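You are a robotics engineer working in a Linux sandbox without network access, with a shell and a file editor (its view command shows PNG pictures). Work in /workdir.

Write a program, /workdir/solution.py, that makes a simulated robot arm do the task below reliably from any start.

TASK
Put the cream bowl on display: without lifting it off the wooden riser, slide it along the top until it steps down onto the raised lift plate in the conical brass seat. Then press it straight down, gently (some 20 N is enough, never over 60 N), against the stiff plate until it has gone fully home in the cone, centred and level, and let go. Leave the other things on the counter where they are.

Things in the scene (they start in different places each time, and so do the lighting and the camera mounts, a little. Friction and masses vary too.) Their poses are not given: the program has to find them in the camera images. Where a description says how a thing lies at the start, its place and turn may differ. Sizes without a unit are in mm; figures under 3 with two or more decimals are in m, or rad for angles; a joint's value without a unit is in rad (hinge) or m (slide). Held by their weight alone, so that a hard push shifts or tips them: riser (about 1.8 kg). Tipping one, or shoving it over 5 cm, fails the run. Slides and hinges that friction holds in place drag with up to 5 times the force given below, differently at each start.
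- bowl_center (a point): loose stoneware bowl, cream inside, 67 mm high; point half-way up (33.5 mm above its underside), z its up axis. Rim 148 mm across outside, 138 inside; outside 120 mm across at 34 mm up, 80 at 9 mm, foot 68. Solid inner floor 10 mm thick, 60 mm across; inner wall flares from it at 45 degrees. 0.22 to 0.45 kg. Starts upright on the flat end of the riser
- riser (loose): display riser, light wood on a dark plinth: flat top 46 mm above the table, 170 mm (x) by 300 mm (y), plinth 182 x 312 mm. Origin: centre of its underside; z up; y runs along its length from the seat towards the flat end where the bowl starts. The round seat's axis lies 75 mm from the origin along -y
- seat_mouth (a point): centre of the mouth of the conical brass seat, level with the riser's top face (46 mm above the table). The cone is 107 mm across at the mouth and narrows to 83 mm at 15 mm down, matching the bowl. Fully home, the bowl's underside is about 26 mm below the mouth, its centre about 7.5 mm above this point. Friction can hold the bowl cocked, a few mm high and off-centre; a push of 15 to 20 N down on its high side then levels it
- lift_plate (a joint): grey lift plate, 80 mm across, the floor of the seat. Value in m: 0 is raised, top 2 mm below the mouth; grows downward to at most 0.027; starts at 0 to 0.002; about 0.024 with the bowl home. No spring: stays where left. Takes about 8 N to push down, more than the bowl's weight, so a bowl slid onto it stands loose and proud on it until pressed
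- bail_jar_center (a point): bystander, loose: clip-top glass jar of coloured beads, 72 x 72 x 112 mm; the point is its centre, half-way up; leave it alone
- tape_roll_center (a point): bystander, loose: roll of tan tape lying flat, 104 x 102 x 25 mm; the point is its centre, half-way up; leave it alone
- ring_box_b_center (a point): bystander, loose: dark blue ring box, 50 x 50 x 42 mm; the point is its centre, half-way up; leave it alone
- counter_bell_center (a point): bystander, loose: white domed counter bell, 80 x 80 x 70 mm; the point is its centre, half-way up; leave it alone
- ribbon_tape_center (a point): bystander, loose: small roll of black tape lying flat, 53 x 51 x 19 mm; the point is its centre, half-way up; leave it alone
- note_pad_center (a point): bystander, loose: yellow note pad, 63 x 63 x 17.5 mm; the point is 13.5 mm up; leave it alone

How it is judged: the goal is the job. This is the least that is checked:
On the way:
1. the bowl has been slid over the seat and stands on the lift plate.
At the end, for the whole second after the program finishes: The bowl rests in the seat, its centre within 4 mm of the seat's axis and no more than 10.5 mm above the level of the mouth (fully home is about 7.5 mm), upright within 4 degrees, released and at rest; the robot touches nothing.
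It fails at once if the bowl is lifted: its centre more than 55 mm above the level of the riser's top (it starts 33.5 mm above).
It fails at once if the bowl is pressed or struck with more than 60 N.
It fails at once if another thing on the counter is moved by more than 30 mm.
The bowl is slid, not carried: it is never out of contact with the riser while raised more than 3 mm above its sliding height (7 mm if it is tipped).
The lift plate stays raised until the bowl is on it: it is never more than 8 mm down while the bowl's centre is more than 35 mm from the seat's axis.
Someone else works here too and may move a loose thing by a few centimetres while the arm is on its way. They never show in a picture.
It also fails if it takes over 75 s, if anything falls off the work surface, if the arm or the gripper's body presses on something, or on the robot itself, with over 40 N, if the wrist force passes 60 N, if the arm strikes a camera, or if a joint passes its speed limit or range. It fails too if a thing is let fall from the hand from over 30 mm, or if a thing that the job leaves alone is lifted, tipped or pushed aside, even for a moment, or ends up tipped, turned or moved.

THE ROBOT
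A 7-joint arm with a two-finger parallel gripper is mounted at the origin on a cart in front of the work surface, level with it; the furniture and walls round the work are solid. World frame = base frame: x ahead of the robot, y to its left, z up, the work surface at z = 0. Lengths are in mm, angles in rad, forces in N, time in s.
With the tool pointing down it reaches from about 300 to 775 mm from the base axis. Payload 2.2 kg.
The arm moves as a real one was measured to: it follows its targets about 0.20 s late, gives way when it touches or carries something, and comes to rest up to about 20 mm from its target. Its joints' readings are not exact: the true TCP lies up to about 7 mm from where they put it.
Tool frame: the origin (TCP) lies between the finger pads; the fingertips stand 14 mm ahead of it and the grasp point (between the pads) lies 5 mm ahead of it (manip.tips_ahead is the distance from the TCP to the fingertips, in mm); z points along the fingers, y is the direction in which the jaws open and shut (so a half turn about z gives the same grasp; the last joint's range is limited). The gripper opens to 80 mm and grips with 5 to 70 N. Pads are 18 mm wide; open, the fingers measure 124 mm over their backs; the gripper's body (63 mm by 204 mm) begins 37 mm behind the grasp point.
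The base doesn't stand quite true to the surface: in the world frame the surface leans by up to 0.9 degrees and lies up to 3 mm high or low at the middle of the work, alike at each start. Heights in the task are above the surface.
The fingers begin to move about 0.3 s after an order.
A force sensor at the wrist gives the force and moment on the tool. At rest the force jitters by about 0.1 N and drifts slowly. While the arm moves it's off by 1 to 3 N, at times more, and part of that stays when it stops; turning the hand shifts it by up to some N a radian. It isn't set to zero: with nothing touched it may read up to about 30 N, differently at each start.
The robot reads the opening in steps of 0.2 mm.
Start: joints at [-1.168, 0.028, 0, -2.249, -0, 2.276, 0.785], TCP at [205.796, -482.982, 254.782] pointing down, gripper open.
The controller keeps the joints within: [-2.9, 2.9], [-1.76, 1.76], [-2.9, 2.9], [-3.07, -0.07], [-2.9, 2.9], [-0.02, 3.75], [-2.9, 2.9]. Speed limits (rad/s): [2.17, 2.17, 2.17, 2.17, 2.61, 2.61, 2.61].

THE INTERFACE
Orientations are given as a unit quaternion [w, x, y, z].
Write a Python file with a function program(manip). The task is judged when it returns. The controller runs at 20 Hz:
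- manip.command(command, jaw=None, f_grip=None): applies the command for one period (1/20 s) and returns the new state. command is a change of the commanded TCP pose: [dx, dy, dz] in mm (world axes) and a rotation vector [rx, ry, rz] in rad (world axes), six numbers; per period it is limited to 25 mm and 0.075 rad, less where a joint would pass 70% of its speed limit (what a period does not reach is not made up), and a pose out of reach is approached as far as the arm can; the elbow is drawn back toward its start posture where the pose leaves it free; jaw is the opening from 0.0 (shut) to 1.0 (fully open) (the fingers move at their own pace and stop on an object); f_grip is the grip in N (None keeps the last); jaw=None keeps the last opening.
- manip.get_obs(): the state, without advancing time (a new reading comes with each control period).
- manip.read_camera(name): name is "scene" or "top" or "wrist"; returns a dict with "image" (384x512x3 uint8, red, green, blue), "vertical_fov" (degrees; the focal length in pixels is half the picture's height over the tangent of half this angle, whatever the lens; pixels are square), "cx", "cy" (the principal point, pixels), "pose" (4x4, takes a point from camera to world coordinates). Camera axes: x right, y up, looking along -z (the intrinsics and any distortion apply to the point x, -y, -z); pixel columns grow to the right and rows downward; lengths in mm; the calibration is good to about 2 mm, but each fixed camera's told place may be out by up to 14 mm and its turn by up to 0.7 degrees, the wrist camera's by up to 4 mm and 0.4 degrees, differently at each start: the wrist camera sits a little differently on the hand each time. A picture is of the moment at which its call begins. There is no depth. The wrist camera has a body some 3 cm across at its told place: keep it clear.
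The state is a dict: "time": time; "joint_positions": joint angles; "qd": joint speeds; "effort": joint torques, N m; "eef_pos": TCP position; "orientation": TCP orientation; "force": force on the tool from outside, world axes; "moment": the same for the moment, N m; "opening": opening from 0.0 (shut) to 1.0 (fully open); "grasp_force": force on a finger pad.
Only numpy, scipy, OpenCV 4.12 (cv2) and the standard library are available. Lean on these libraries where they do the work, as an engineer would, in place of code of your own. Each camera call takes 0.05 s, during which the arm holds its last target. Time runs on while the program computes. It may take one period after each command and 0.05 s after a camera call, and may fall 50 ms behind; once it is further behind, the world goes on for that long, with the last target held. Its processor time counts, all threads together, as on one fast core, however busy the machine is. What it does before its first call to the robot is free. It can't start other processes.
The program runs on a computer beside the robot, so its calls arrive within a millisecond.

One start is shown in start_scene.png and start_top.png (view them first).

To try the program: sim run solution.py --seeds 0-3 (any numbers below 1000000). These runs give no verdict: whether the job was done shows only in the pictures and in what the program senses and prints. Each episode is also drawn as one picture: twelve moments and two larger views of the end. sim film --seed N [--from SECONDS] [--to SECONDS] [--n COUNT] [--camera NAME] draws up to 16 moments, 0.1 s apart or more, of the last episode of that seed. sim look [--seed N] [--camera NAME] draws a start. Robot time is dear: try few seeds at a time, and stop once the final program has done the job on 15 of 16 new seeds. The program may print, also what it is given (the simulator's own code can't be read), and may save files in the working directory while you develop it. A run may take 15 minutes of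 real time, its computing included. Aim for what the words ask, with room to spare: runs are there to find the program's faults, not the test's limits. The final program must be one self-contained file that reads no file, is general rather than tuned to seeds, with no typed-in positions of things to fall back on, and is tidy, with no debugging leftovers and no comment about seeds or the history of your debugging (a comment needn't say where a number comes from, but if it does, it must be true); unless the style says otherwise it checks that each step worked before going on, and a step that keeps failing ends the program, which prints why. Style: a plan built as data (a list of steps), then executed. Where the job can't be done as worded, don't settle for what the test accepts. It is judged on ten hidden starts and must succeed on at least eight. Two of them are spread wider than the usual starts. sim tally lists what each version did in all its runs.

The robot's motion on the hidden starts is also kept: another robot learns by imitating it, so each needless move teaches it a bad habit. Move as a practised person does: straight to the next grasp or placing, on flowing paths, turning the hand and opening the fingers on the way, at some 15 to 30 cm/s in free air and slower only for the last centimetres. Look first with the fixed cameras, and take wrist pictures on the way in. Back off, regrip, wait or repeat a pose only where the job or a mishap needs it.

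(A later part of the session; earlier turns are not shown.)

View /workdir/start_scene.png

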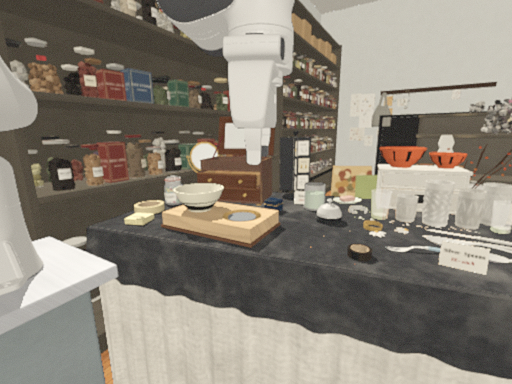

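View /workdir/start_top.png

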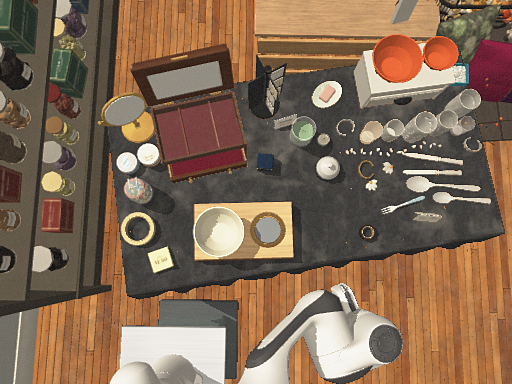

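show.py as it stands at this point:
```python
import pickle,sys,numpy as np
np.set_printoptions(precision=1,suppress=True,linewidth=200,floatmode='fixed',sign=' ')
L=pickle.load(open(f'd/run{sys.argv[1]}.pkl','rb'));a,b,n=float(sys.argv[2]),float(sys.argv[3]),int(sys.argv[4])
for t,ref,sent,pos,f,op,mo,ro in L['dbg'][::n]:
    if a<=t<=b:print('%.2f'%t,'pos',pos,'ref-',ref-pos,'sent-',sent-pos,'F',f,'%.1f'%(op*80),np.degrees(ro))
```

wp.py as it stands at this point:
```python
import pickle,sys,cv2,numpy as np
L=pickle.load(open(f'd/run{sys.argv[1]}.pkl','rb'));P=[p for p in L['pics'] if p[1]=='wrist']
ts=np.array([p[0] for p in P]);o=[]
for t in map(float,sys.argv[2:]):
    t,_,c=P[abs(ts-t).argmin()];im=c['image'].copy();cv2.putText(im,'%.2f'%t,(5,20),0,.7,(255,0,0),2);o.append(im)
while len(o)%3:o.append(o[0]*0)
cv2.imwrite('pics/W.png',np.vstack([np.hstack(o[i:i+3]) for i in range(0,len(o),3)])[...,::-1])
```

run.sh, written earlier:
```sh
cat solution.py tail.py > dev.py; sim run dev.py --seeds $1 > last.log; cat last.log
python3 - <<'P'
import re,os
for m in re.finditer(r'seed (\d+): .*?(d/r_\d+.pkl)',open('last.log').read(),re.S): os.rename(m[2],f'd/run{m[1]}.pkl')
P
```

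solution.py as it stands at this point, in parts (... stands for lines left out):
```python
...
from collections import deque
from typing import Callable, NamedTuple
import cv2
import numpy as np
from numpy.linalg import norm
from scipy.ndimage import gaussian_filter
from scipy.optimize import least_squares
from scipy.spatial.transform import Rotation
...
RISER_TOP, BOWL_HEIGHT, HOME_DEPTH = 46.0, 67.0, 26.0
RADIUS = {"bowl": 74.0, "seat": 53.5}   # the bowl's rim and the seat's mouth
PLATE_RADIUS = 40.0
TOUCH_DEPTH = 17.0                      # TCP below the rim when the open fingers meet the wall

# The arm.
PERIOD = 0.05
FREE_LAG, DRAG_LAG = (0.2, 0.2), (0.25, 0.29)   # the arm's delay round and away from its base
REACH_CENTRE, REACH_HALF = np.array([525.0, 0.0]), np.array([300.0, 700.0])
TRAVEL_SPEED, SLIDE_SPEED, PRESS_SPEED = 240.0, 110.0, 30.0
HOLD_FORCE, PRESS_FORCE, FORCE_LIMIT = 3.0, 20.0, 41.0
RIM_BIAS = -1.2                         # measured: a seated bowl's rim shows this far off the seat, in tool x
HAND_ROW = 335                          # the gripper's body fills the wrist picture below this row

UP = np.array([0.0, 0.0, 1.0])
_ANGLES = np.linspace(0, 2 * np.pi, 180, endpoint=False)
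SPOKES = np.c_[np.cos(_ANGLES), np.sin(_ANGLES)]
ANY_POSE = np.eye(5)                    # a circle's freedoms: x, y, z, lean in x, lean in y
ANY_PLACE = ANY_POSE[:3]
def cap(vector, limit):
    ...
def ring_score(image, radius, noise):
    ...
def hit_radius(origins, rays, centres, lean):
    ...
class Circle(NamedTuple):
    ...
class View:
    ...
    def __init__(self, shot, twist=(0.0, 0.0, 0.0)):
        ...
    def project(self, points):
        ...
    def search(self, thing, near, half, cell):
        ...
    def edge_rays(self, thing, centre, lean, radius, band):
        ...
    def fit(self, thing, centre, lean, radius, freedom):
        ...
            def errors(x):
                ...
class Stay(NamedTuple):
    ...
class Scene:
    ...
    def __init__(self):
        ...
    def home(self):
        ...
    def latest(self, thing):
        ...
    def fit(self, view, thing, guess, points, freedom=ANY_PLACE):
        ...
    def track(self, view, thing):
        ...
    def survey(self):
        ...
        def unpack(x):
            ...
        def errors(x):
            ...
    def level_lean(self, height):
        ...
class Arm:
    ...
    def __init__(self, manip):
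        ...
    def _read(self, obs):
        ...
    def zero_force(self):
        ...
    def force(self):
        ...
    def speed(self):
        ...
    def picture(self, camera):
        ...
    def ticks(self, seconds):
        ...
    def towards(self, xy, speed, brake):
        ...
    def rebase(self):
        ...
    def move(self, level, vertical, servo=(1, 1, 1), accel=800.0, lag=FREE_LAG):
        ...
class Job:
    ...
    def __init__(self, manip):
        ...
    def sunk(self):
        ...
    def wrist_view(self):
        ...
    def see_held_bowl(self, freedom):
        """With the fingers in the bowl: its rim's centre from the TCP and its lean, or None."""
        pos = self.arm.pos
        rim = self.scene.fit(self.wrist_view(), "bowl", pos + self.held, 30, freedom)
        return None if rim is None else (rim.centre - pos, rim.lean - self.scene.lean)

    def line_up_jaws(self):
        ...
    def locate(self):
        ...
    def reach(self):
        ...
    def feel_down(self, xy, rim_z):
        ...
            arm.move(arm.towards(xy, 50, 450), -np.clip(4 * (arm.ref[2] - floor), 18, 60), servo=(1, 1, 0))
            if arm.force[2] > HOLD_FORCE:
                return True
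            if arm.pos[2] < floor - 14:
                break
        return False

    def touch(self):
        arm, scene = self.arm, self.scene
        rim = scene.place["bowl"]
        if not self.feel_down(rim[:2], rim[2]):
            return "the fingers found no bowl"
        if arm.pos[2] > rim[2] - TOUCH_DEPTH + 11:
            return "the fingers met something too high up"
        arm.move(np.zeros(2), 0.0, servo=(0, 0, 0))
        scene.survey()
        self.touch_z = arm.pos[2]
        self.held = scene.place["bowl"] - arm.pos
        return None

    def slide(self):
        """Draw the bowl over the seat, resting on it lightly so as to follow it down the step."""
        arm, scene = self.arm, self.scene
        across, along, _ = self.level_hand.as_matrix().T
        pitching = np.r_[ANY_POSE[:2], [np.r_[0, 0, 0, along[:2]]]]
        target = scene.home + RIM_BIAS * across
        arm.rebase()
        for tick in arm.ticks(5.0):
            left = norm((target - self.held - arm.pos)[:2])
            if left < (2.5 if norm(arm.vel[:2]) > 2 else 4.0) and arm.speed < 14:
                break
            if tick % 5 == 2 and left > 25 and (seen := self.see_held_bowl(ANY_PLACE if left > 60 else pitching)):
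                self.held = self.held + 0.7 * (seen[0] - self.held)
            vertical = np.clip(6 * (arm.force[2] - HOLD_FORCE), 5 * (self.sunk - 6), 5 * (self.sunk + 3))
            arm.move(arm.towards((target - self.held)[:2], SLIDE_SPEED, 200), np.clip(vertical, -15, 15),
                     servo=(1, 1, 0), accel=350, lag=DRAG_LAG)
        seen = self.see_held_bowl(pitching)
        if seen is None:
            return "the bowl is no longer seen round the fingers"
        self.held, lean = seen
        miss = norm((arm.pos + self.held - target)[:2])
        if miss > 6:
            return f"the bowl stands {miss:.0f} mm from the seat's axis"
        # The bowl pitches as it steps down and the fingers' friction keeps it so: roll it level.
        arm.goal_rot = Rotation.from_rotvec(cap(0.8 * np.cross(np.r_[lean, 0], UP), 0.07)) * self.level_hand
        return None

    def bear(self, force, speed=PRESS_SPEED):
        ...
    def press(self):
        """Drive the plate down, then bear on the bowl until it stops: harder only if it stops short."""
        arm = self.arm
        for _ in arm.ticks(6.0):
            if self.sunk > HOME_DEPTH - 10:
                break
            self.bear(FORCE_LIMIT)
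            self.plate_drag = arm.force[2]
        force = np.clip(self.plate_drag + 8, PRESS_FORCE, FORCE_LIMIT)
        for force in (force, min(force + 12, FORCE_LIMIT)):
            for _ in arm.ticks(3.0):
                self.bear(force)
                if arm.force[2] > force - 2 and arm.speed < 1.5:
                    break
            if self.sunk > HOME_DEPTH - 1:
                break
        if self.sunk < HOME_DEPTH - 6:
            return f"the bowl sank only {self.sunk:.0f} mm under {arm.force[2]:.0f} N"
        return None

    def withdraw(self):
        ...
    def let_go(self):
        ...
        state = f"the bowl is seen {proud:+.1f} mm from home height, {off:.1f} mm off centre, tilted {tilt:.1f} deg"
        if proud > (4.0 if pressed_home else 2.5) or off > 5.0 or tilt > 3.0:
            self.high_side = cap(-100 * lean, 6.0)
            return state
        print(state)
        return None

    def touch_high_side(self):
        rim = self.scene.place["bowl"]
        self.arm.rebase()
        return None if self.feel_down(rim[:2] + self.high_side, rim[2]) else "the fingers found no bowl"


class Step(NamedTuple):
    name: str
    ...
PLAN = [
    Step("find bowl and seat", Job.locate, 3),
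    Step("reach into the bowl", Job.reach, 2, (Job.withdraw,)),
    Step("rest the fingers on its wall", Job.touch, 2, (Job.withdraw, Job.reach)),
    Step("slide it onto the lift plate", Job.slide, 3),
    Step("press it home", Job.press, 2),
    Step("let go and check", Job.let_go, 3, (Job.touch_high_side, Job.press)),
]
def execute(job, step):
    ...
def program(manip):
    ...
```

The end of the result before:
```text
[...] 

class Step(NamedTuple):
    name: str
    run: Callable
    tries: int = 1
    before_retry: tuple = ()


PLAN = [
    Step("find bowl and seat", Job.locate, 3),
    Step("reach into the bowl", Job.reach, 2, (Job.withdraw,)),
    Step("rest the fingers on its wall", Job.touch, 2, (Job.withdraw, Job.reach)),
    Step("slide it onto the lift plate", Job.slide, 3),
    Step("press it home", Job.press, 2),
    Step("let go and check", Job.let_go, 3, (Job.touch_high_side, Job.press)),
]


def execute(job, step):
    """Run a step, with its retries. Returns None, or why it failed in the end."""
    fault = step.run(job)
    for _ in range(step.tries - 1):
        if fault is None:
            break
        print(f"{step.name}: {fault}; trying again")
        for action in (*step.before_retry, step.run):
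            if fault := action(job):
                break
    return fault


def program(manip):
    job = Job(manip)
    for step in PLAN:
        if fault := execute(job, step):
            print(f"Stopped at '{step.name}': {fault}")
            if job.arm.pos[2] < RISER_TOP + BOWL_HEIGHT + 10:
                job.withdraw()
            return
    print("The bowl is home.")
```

```bash
cd /workdir; python3 show.py 11 2 10 3; python3 - <<'E'
import pickle
print([p[0] for p in pickle.load(open('d/run11.pkl','rb'))['pics']])
E
python3 wp.py 11 2.6 5.2 6 6.6 7.2 7.8
```

View /workdir/pics/W.png

```text
2.10 pos [ 470.2 -228.3  185.1] ref- [  5.5  -6.7 -26.9] sent- [ 12.0  -5.9 -30.2] F [ 2.7  0.9  1.3] 79.9 [ 0.7  0.1  0.9]
2.30 pos [ 473.2 -231.1  157.8] ref- [  2.8  -3.6 -29.2] sent- [ 10.1  -3.9 -33.8] F [ 2.4 -0.5  0.6] 79.9 [ 0.5  0.1  0.8]
2.50 pos [ 474.0 -231.9  127.6] ref- [  2.0  -2.1 -14.6] sent- [ 10.0  -3.5 -21.4] F [ 2.1  0.3  0.4] 79.9 [ 0.5  0.1  0.6]
2.70 pos [ 475.3 -232.2  107.2] ref- [ 0.7 -1.3 -0.7] sent- [ 9.3 -3.6 -7.6] F [ 2.4  0.8  0.0] 79.9 [ 0.5  0.2  0.4]
2.85 pos [ 476.8 -232.7  100.7] ref- [-0.8 -0.6  0.4] sent- [ 7.9 -3.2 -6.5] F [ 0.0 -0.1  0.3] 79.9 [ 0.4  0.2  0.2]
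3.00 pos [ 477.8 -233.0   97.4] ref- [-1.8 -0.1  0.8] sent- [ 6.5 -3.0 -6.2] F [-0.4  1.1  2.3] 79.9 [ 0.3  0.1  0.2]
3.15 pos [ 478.4 -233.0   96.6] ref- [-2.3 -0.2 -0.3] sent- [ 5.6 -3.1 -7.2] F [-1.3  1.4  3.8] 79.9 [ 0.0  0.0  0.1]
3.30 pos [ 478.6 -233.1   96.5] ref- [-0.2  0.1 12.1] sent- [ 5.3 -2.9  4.9] F [-1.8  1.3  3.9] 79.9 [-0.2  0.0  0.2]
3.45 pos [ 480.0 -233.8   97.8] ref- [-1.7  0.8 33.3] sent- [ 3.8 -2.2 26.1] F [-0.1  0.7 -0.3] 79.9 [-0.3 -0.1  0.2]
3.60 pos [ 483.2 -236.5  107.9] ref- [-4.8  3.5 45.7] sent- [  0.3   0.7  38.5] F [-0.2 -0.5 -0.5] 79.9 [-0.7 -0.5  0.1]
3.75 pos [ 485.2 -238.7  129.2] ref- [-6.8  5.8 40.6] sent- [-2.9  3.9 33.4] F [-0.1  0.5 -0.5] 79.9 [-1.0 -0.5 -0.5]
3.90 pos [ 485.5 -238.3  151.3] ref- [-7.1  5.3 25.3] sent- [-5.1  5.0 18.1] F [ 0.3  0.4 -0.4] 79.9 [-1.1 -0.5 -0.8]
4.05 pos [ 485.0 -236.8  164.2] ref- [-6.6  3.8 15.3] sent- [-6.7  4.9  8.1] F [-0.2  0.4  0.8] 79.9 [-1.0 -0.4 -0.7]
4.25 pos [ 483.3 -235.4  168.3] ref- [-5.3  1.7  5.0] sent- [-7.6  4.0 -0.9] F [-0.2  0.5  0.1] 79.9 [-0.7 -0.2 -0.5]
4.45 pos [ 477.7 -234.1  163.6] ref- [ -0.7  -0.9 -18.4] sent- [ -3.7   1.7 -22.6] F [-0.1  0.5  0.5] 79.9 [-0.3  0.4 -0.3]
4.65 pos [ 472.0 -233.0  146.0] ref- [  4.7  -2.3 -25.0] sent- [  2.3   0.0 -30.0] F [-0.3  0.1  0.0] 79.9 [ 0.0  0.7 -0.3]
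4.85 pos [ 470.7 -232.5  120.0] ref- [ 6.0 -2.6 -9.9] sent- [  5.6  -1.2 -17.3] F [ 0.4 -0.0 -0.1] 79.9 [ 0.4  0.7 -0.2]
5.00 pos [ 470.5 -232.1  106.2] ref- [ 6.2 -2.9 -1.3] sent- [ 7.6 -2.4 -8.9] F [-0.1 -1.2  0.0] 79.9 [ 0.5  0.6 -0.2]
5.15 pos [ 471.6 -232.7  100.1] ref- [ 5.2 -2.2  0.1] sent- [ 8.2 -2.5 -7.5] F [-1.0  0.1  3.9] 79.9 [ 0.4  0.3 -0.2]
5.30 pos [ 472.5 -233.0   99.4] ref- [-0.6 -2.7  0.5] sent- [ 7.2 -4.8 -6.6] F [-1.3  0.3  3.6] 79.9 [ 0.3  0.1 -0.2]
5.50 pos [ 473.2 -234.5   99.2] ref- [ -1.9 -17.8   1.3] sent- [  5.7 -19.9  -5.8] F [ 0.2  2.0  1.8] 79.9 [ 0.1  0.1  0.0]
5.70 pos [ 474.1 -248.6   98.8] ref- [ -3.3 -25.7   0.1] sent- [  3.4 -28.4  -7.1] F [-0.3  0.1  1.7] 79.9 [-0.3 -0.1  0.3]
5.85 pos [ 473.9 -264.3   98.0] ref- [ -3.3 -26.5   0.0] sent- [  2.5 -29.8  -7.1] F [ 0.1  0.8  2.8] 79.9 [-0.5 -0.4  0.3]
6.05 pos [ 472.8 -289.5   97.4] ref- [ -2.5 -23.3   0.8] sent- [  2.1 -27.1  -6.4] F [-0.3  1.0  3.4] 79.9 [-0.8 -0.9  0.1]
6.20 pos [ 471.6 -306.3   97.5] ref- [ -1.5 -23.0   1.1] sent- [  2.3 -26.8  -6.0] F [-0.3  1.7  3.2] 79.9 [-0.7 -0.8  0.1]
6.40 pos [ 470.1 -327.8   97.3] ref- [ -0.3 -23.5   0.5] sent- [  2.9 -27.2  -6.7] F [-0.1  1.5  2.6] 79.9 [-0.5 -0.5  0.0]
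6.60 pos [ 469.0 -349.8   96.7] ref- [  0.4 -23.5   0.7] sent- [  3.2 -27.2  -6.5] F [-0.2  1.4  2.8] 79.9 [-0.3 -0.3 -0.0]
6.75 pos [ 468.4 -365.2   96.0] ref- [  0.9 -20.2   0.7] sent- [  3.4 -24.0  -6.4] F [-0.0  1.5  2.6] 79.9 [-0.1 -0.1 -0.0]
6.90 pos [ 467.7 -380.2   94.7] ref- [  1.5 -10.9   1.3] sent- [  3.8 -14.9  -5.9] F [ 0.2  0.6  4.2] 79.9 [-0.1 -0.0 -0.1]
7.05 pos [ 468.4 -388.8   94.8] ref- [ 0.8 -4.7  1.9] sent- [ 3.1 -8.8 -5.2] F [-0.6  1.7  3.7] 79.9 [-0.1 -0.0 -0.0]
7.20 pos [ 469.4 -391.7   94.8] ref- [-0.2 -2.8  2.6] sent- [ 2.1 -7.1 -4.6] F [-0.9  1.5  3.6] 79.9 [-0.1  0.0  0.0]
7.35 pos [ 469.8 -392.6   94.8] ref- [-0.6 -2.3  3.0] sent- [ 1.6 -6.9 -4.2] F [-0.8  1.7  2.9] 79.9 [-0.0  0.1  0.1]
7.65 pos [ 470.0 -393.6   94.9] ref- [-0.1  0.1 13.8] sent- [ 1.2 -6.2  9.6] F [-0.6  1.5  2.7] 79.9 [ 0.0  0.1  0.1]
7.80 pos [ 471.5 -394.9   98.3] ref- [-1.5  1.5 33.0] sent- [-0.3 -4.8 28.8] F [ 0.2  0.2  0.0] 79.9 [ 0.1  0.2  0.1]
7.95 pos [ 473.3 -398.5  111.5] ref- [-3.3  5.1 42.3] sent- [-2.4 -0.8 38.1] F [-1.0  0.7 -0.1] 79.9 [ 0.1  0.3  0.0]
8.10 pos [ 474.3 -400.6  133.7] ref- [-4.4  7.3 35.2] sent- [-4.2  2.6 31.0] F [-0.2 -0.2  0.5] 79.9 [ 0.0  0.2 -0.0]
8.25 pos [ 474.3 -400.8  154.9] ref- [-4.4  7.4 20.3] sent- [-5.5  4.8 16.1] F [-0.4 -0.1  1.0] 79.9 [-0.1  0.1 -0.1]
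8.40 pos [ 474.0 -400.5  166.5] ref- [-4.0  7.2 11.3] sent- [-6.4  6.7  7.1] F [-0.3 -0.2  0.9] 79.9 [-0.2  0.0 -0.1]
[0.0, 0.8, 1.0, 1.2, 1.4, 1.6, 1.8, 2.0, 2.2, 2.4, 2.6, 4.15, 4.35, 4.55, 4.75, 5.3, 5.6, 5.9, 6.2, 6.5, 7.4, 7.45, 7.5]
```

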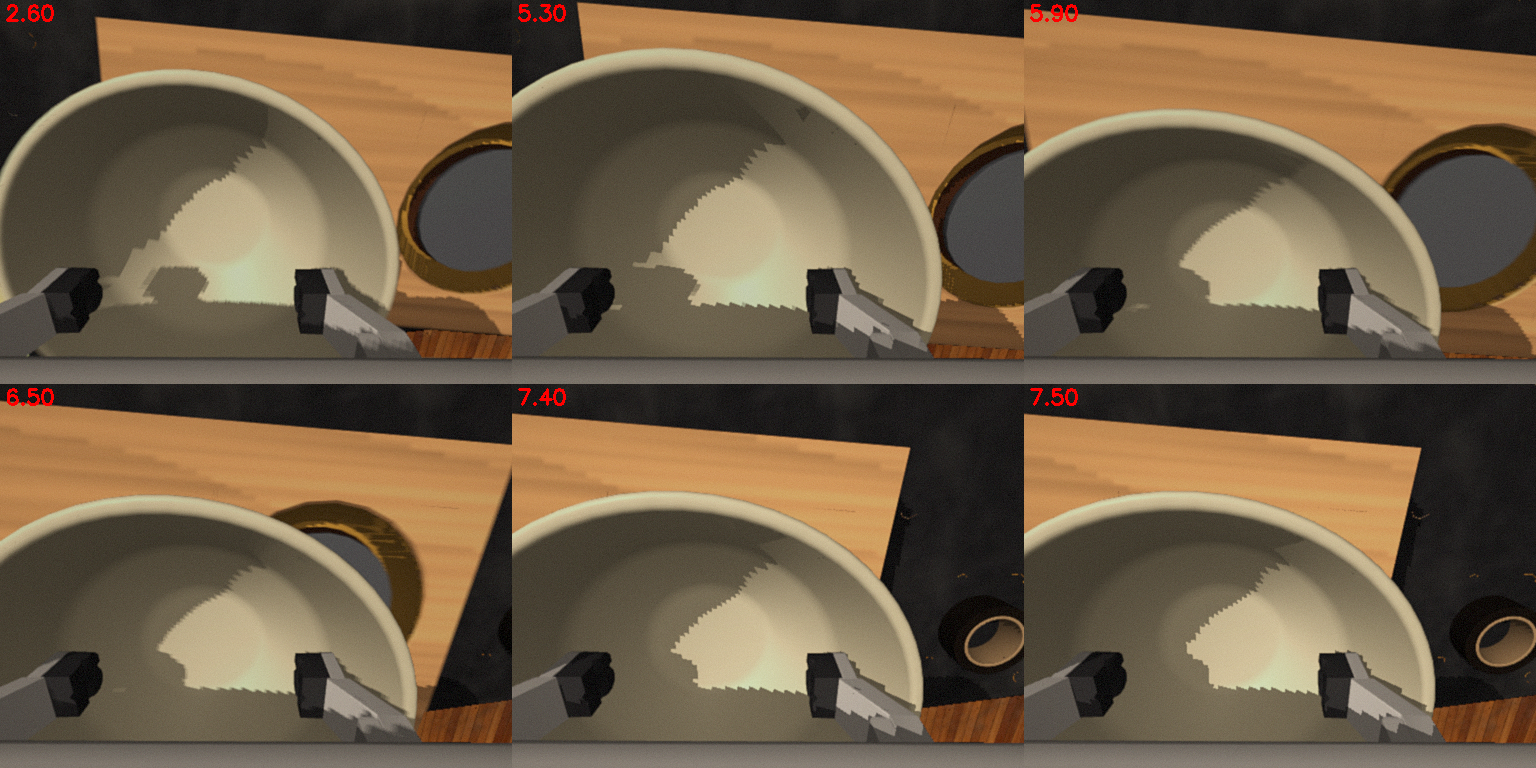

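```bash
cd /workdir; cat > t6.py <<'E'
import pickle,numpy as np
from solution import *
np.set_printoptions(precision=1,suppress=True,linewidth=200)
L=pickle.load(open('d/run11.pkl','rb'));D=L['dbg'];ts=np.array([d[0] for d in D]);Z=np.array([d[3] for d in D])
S=Scene()
for t,n,c in L['pics'][9:]:
    v=View(c,np.radians([.3,1,-.4]));p=np.array([np.interp(t,ts,Z[:,k]) for k in range(3)]);o=[]
    for dx in (-12,-6,0,6):
        g=np.r_[p[:2]+[dx,0],114];f=S.fit(v,'bowl',g,30)
        o.append(None if f is None else (f.centre-p,len(f.rays)))
        if f: b=S.fit(v,'bowl',f.centre,30,ANY_POSE)
    print(t,p,str(o).replace('array',''),b and np.degrees(b.lean))
E
python3 t6.py
```

```text
2.4 [ 473.7 -231.7  142.8] [(([  3.2,   0.8, -30.3]), 106), (([  3.2,   0.8, -30.3]), 104), (([  3.2,   0.8, -30.4]), 105), (([  3.2,   0.8, -30.3]), 106)] [ 0.3 -0.7]
2.6 [ 474.4 -231.9  115.7] [None, (([ 2.5,  1.1, -3.7]), 74), (([ 2.5,  1.1, -3.8]), 74), (([ 2.5,  1.1, -3.8]), 73)] [-1.5  0.9]
4.15 [ 484.3 -236.   167.6] [(([ -6.7,   3.5, -54. ]), 121), (([ -6.7,   3.5, -54. ]), 121), (([ -6.7,   3.5, -54. ]), 121), (([ -6.7,   3.5, -54.3]), 116)] [ 0.1 -0.8]
4.35 [ 481.8 -234.9  167.2] [(([ -4.3,   2.5, -54.1]), 127), (([ -4.3,   2.5, -54. ]), 127), (([ -4.3,   2.5, -54. ]), 127), (([ -4.3,   2.5, -54.2]), 122)] [-0.1 -1. ]
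4.55 [ 474.1 -233.5  157.4] [(([  3.3,   1.2, -44.7]), 121), (([  3.3,   1.1, -44.7]), 121), (([  3.3,   1.2, -44.8]), 123), (([  3.3,   1.2, -44.8]), 122)] [-0.2 -1. ]
4.75 [ 470.8 -232.6  132.9] [(([  6.7,   0.5, -20.5]), 106), (([  6.7,   0.5, -20.6]), 106), (([  6.6,   0.5, -20.6]), 107), (([  6.7,   0.5, -20.6]), 106)] [-0.2 -0.5]
5.3 [ 472.5 -233.    99.4] [None, None, (([ 5.2,  0.9, 12.9]), 61), (([ 5.2,  0.9, 13. ]), 61)] [-1.4  1.1]
5.6 [ 473.9 -239.8   99.1] [None, (([ 1.5,  2. , 13.6]), 59), (([ 1.5,  2. , 13.6]), 58), (([ 1.6,  2. , 13.6]), 59)] [-1.4  0.7]
5.9 [ 473.7 -270.7   97.8] [(([-7.7,  2.3, 14. ]), 45), (([-7.7,  2.3, 14.2]), 45), None, None] [-2.7  0.9]
6.2 [ 471.6 -306.3   97.5] [(([-8.1,  2.2, 14.2]), 42), (([-8.1,  2.3, 14.2]), 42), None, None] [-2.3  0.1]
6.5 [ 469.6 -338.5   97.1] [(([-8.1,  2.2, 14. ]), 46), (([-8.1,  2.1, 13.8]), 46), None, None] [-1.2 -1.6]
7.4 [ 469.8 -392.8   94.8] [(([-6.9,  2.6, 11.4]), 57), (([-6.9,  2.6, 11.4]), 56), None, None] [-2.4 -2.8]
7.45 [ 469.9 -393.    94.8] [(([-7. ,  2.5, 11.5]), 58), (([-7. ,  2.6, 11.4]), 57), None, None] [-2.2 -3.1]
7.5 [ 469.9 -393.2   94.8] [(([-7. ,  2.5, 11.6]), 56), (([-7. ,  2.5, 11.4]), 57), None, None] [-2.1 -3.1]
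```

```bash
cd /workdir; python3 - <<'E'
s=open('solution.py').read()
def rep(a,b):
    global s
    assert s.count(a)==1,a
    s=s.replace(a,b)
rep('''        pos = self.arm.pos
        rim = self.scene.fit(self.wrist_view(), "bowl", pos + self.held, 30, freedom)
        return None if rim is None else (rim.centre - pos, rim.lean - self.scene.lean)
''','''        pos, view = self.arm.pos, self.wrist_view()
        for swing in (0.0, -8.0, 8.0):      # a drawn bowl may swing sideways behind the leading finger
            guess = pos + self.held + self.level_hand.apply([swing, 0, 0])
            if rim := self.scene.fit(view, "bowl", guess, 30, freedom):
                return rim.centre - pos, rim.lean - self.scene.lean
        return None
''')
rep("self.held = self.held + 0.7 * (seen[0] - self.held)","self.held = seen[0]")
rep("    def touch_high_side(self):\n",'    def touch_high_side(self):\n        """Go back into a cocked bowl, off its centre towards the side that stands high."""\n')
rep("    def touch(self):\n",'    def touch(self):\n        """Rest the fingers in the bowl, and settle where the seat is from the pictures taken so far."""\n')
rep("        force = np.clip(self.plate_drag + 8, PRESS_FORCE, FORCE_LIMIT)\n        for force in (force, min(force + 12, FORCE_LIMIT)):","        usual = np.clip(self.plate_drag + 8, PRESS_FORCE, FORCE_LIMIT)\n        for force in (usual, min(usual + 12, FORCE_LIMIT)):")
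rep("# the gripper's body fills the wrist picture below this row","# the gripper's body may fill the wrist picture below this row")
rep("# measured: a seated bowl's rim shows this far off the seat, in tool x","# a seated bowl's rim shows about this far off the seat, in tool x")
open('solution.py','w').write(s)
E
cat >> tail.py <<'E'
def once(f):
    n=[0]
    def g(j):
        r=f(j);n[0]+=1
        if n[0]==1:j.high_side=np.array([3.,-4]);return 'forced'
        return r
    return g
for _i in (2,3,4,5):PLAN[_i]=PLAN[_i]._replace(run=once(PLAN[_i].run))
E
bash run.sh 11; cp tail0.py tail.py
```

```text
seed 11: ran (16.5 s)
  peaks (forces smoothed over 0.04 s; joint_speed as a share of its limit): {'wrist_N': 20.72, 'joint_speed': 0.22}
  printed:
    first bowl 1.2 [10.  -3.8  2.6]
    first seat 1.2 [ 15.3  -2.  -13.2]
    rest the fingers on its wall: forced; trying again
    slide it onto the lift plate: forced; trying again
    press it home: forced; trying again
    the bowl is seen +0.6 mm from home height, 1.5 mm off centre, tilted 0.7 deg
    let go and check: forced; trying again
    the bowl is seen +0.6 mm from home height, 1.7 mm off centre, tilted 1.0 deg
    The bowl is home.
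    d/r_357343.pkl
seed 11 drawn, picture: /workdir/pics/film_33_11.png
1 run
```

```bash
cd /workdir; sim run solution.py --seeds 100-107
```

```text
seed 100: ran (9.95 s)
  peaks (forces smoothed over 0.04 s; joint_speed as a share of its limit): {'wrist_N': 17.87, 'joint_speed': 0.23}
  printed:
    the bowl is seen -2.0 mm from home height, 0.8 mm off centre, tilted 1.0 deg
    The bowl is home.
seed 101: ran (9.9 s)
  peaks (forces smoothed over 0.04 s; joint_speed as a share of its limit): {'wrist_N': 19.53, 'joint_speed': 0.19}
  printed:
    the bowl is seen +1.9 mm from home height, 1.0 mm off centre, tilted 0.9 deg
    The bowl is home.
seed 102: ran (10.07 s, 0.07 s of it while the program computed)
  peaks (forces smoothed over 0.04 s; joint_speed as a share of its limit): {'wrist_N': 20.86, 'joint_speed': 0.24}
  printed:
    the bowl is seen -1.2 mm from home height, 2.8 mm off centre, tilted 0.7 deg
    The bowl is home.
seed 103: ran (9.9 s, 0.1 s of it while the program computed)
  peaks (forces smoothed over 0.04 s; joint_speed as a share of its limit): {'wrist_N': 20.85, 'joint_speed': 0.22}
  printed:
    the bowl is seen +2.5 mm from home height, 2.4 mm off centre, tilted 0.6 deg
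    The bowl is home.
seed 104: ran (9.3 s)
  peaks (forces smoothed over 0.04 s; joint_speed as a share of its limit): {'wrist_N': 20.89, 'joint_speed': 0.22}
  printed:
    the bowl is seen -1.3 mm from home height, 1.9 mm off centre, tilted 0.4 deg
    The bowl is home.
seed 105: ran (9.8 s)
  peaks (forces smoothed over 0.04 s; joint_speed as a share of its limit): {'wrist_N': 18.82, 'joint_speed': 0.21}
  printed:
    the bowl is seen +0.7 mm from home height, 2.2 mm off centre, tilted 0.2 deg
    The bowl is home.
seed 106: ran (9.9 s, 0.05 s of it while the program computed)
  peaks (forces smoothed over 0.04 s; joint_speed as a share of its limit): {'wrist_N': 18.55, 'joint_speed': 0.22}
  printed:
    the bowl is seen +1.7 mm from home height, 2.2 mm off centre, tilted 0.5 deg
    The bowl is home.
seed 107: ran (9.05 s, 0.05 s of it while the program computed)
  peaks (forces smoothed over 0.04 s; joint_speed as a share of its limit): {'wrist_N': 20.39, 'joint_speed': 0.22}
  printed:
    the bowl is seen +1.4 mm from home height, 1.7 mm off centre, tilted 1.3 deg
    The bowl is home.
seed 100 drawn, picture: /workdir/pics/film_41_100.png
seed 101 drawn, picture: /workdir/pics/film_41_101.png
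seed 102 drawn, picture: /workdir/pics/film_41_102.png
seed 103 drawn, picture: /workdir/pics/film_41_103.png
seed 104 drawn, picture: /workdir/pics/film_41_104.png
seed 105 drawn, picture: /workdir/pics/film_41_105.png
seed 106 drawn, picture: /workdir/pics/film_41_106.png
seed 107 drawn, picture: /workdir/pics/film_41_107.png
8 run
```

View /workdir/pics/film_41_103.png

```bash
cd /workdir; sim film --seed 103 --from 2.4 --to 8.6 --n 16 --camera scene
```

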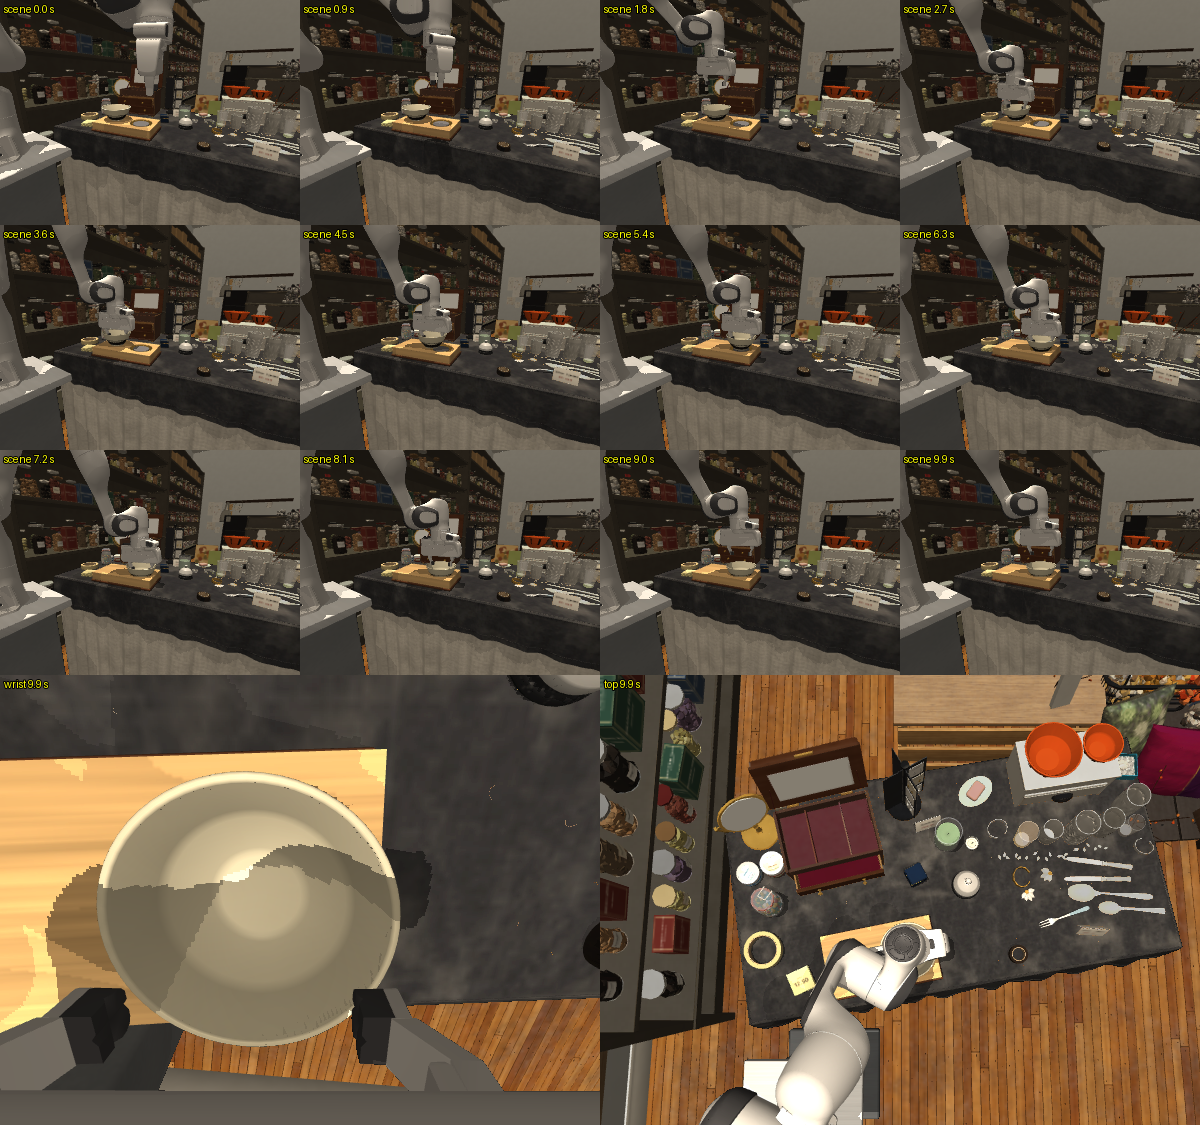

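```text
picture: /workdir/pics/part_0_103.png
```

```bash
cd /workdir; sim run solution.py --seeds 108-115 | grep -v drawn; sim tally | tail -20; grep -n -i "dbg\|seed" solution.py; awk 'length>120' solution.py
```

```text
seed 108: ran (9.15 s)
  peaks (forces smoothed over 0.04 s; joint_speed as a share of its limit): {'wrist_N': 18.02, 'joint_speed': 0.23}
  printed:
    the bowl is seen -0.0 mm from home height, 0.7 mm off centre, tilted 0.8 deg
    The bowl is home.
seed 109: ran (9.3 s)
  peaks (forces smoothed over 0.04 s; joint_speed as a share of its limit): {'wrist_N': 20.74, 'joint_speed': 0.22}
  printed:
    the bowl is seen +2.6 mm from home height, 1.8 mm off centre, tilted 2.1 deg
    The bowl is home.
seed 110: ran (10.15 s)
  peaks (forces smoothed over 0.04 s; joint_speed as a share of its limit): {'wrist_N': 17.67, 'joint_speed': 0.21}
  printed:
    the bowl is seen -0.1 mm from home height, 2.6 mm off centre, tilted 0.1 deg
    The bowl is home.
seed 111: ran (9.75 s)
  peaks (forces smoothed over 0.04 s; joint_speed as a share of its limit): {'wrist_N': 20.08, 'joint_speed': 0.23}
  printed:
    the bowl is seen -1.3 mm from home height, 1.8 mm off centre, tilted 0.8 deg
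    The bowl is home.
seed 112: ran (9.31 s, 0.11 s of it while the program computed)
  peaks (forces smoothed over 0.04 s; joint_speed as a share of its limit): {'wrist_N': 21.21, 'joint_speed': 0.18}
  printed:
    the bowl is seen -1.1 mm from home height, 1.1 mm off centre, tilted 0.7 deg
    The bowl is home.
seed 113: ran (10.07 s, 0.07 s of it while the program computed)
  peaks (forces smoothed over 0.04 s; joint_speed as a share of its limit): {'wrist_N': 18.39, 'joint_speed': 0.22}
  printed:
    the bowl is seen +1.1 mm from home height, 3.3 mm off centre, tilted 0.5 deg
    The bowl is home.
seed 114: ran (9.61 s, 0.06 s of it while the program computed)
  peaks (forces smoothed over 0.04 s; joint_speed as a share of its limit): {'wrist_N': 21.78, 'joint_speed': 0.23}
  printed:
    the bowl is seen +1.8 mm from home height, 2.7 mm off centre, tilted 0.2 deg
    The bowl is home.
seed 115: ran (9.86 s, 0.06 s of it while the program computed)
  peaks (forces smoothed over 0.04 s; joint_speed as a share of its limit): {'wrist_N': 21.32, 'joint_speed': 0.21}
  printed:
    the bowl is seen +1.1 mm from home height, 2.7 mm off centre, tilted 0.3 deg
    The bowl is home.
8 run
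version 1, grab.py: 2 runs, on seeds 0-1; peak wrist force 0 N, highest fall 0 mm, largest shift of a thing to be left alone 0 mm
version 2, grab.py: 12 runs, on seeds 0-11; peak wrist force 0 N, highest fall 0 mm, largest shift of a thing to be left alone 0 mm
version 3, e1.py: 1 runs, on seeds 0; peak wrist force 1 N, highest fall 0 mm, largest shift of a thing to be left alone 0 mm
version 4, dev.py: 1 runs, on seeds 0; peak wrist force 28 N, highest fall 0 mm, largest shift of a thing to be left alone 0 mm
version 5, dev.py: 4 runs, on seeds 0-3; peak wrist force 26 N, highest fall 0 mm, largest shift of a thing to be left alone 0 mm
version 6, dev.py: 4 runs, on seeds 4-7; peak wrist force 22 N, highest fall 0 mm, largest shift of a thing to be left alone 0 mm
version 7, dev.py: 4 runs, on seeds 0,4-5,8; peak wrist force 19 N, highest fall 0 mm, largest shift of a thing to be left alone 0 mm
version 8, dev.py: 3 runs, on seeds 4,9-10; peak wrist force 27 N, highest fall 0 mm, largest shift of a thing to be left alone 0 mm
version 9, dev.py: 1 runs, on seeds 11; peak wrist force 4 N, highest fall 0 mm, largest shift of a thing to be left alone 0 mm
version 10, dev.py: 1 runs, on seeds 11; peak wrist force 21 N, highest fall 0 mm, largest shift of a thing to be left alone 0 mm
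version 11, solution.py as it stands: 16 runs, on seeds 100-115; peak wrist force 22 N, highest fall 0 mm, largest shift of a thing to be left alone 0 mm
```

```bash
cd /workdir; python3 - <<'E'
import cv2,glob,numpy as np
L=[cv2.resize(cv2.imread(glob.glob(f'pics/film_*_{s}.png')[0])[675:,:600],(400,300),interpolation=cv2.INTER_AREA) for s in range(100,116)]
cv2.imwrite('pics/ends.png',np.vstack([np.hstack(L[i:i+4]) for i in range(0,16,4)]))
E
```

View /workdir/pics/ends.png

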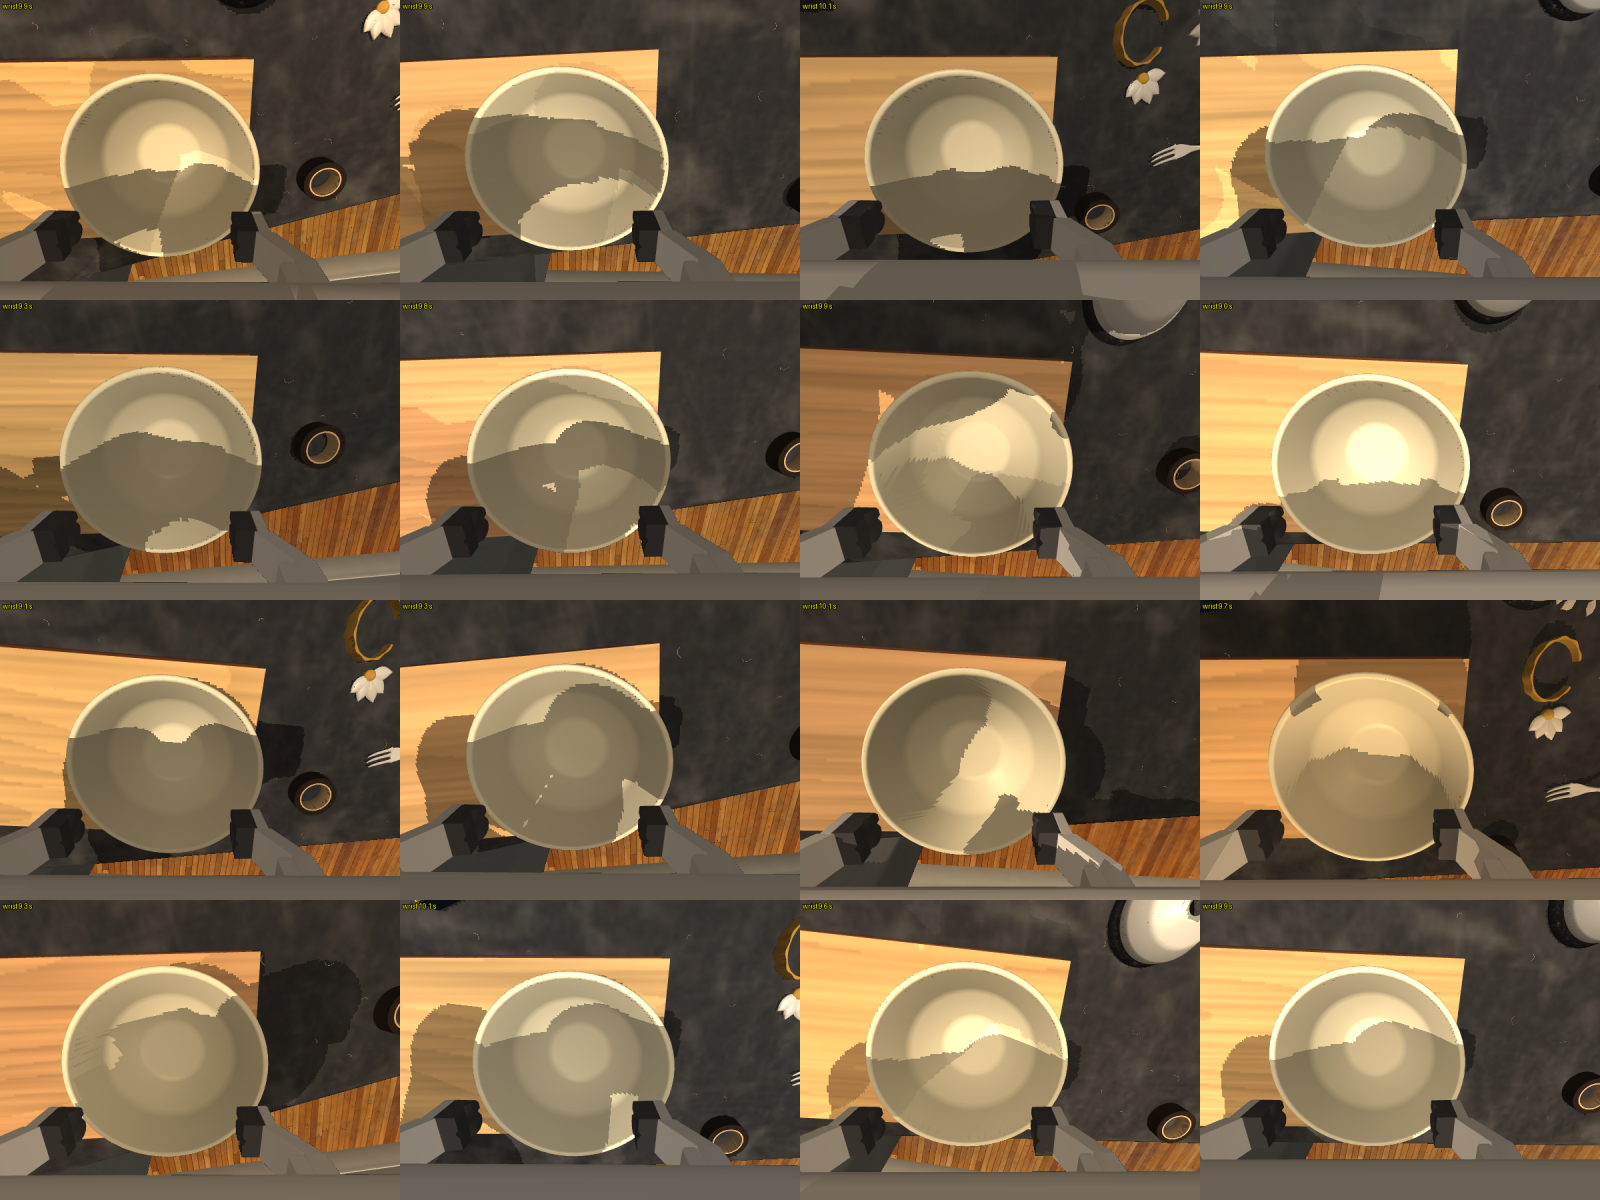

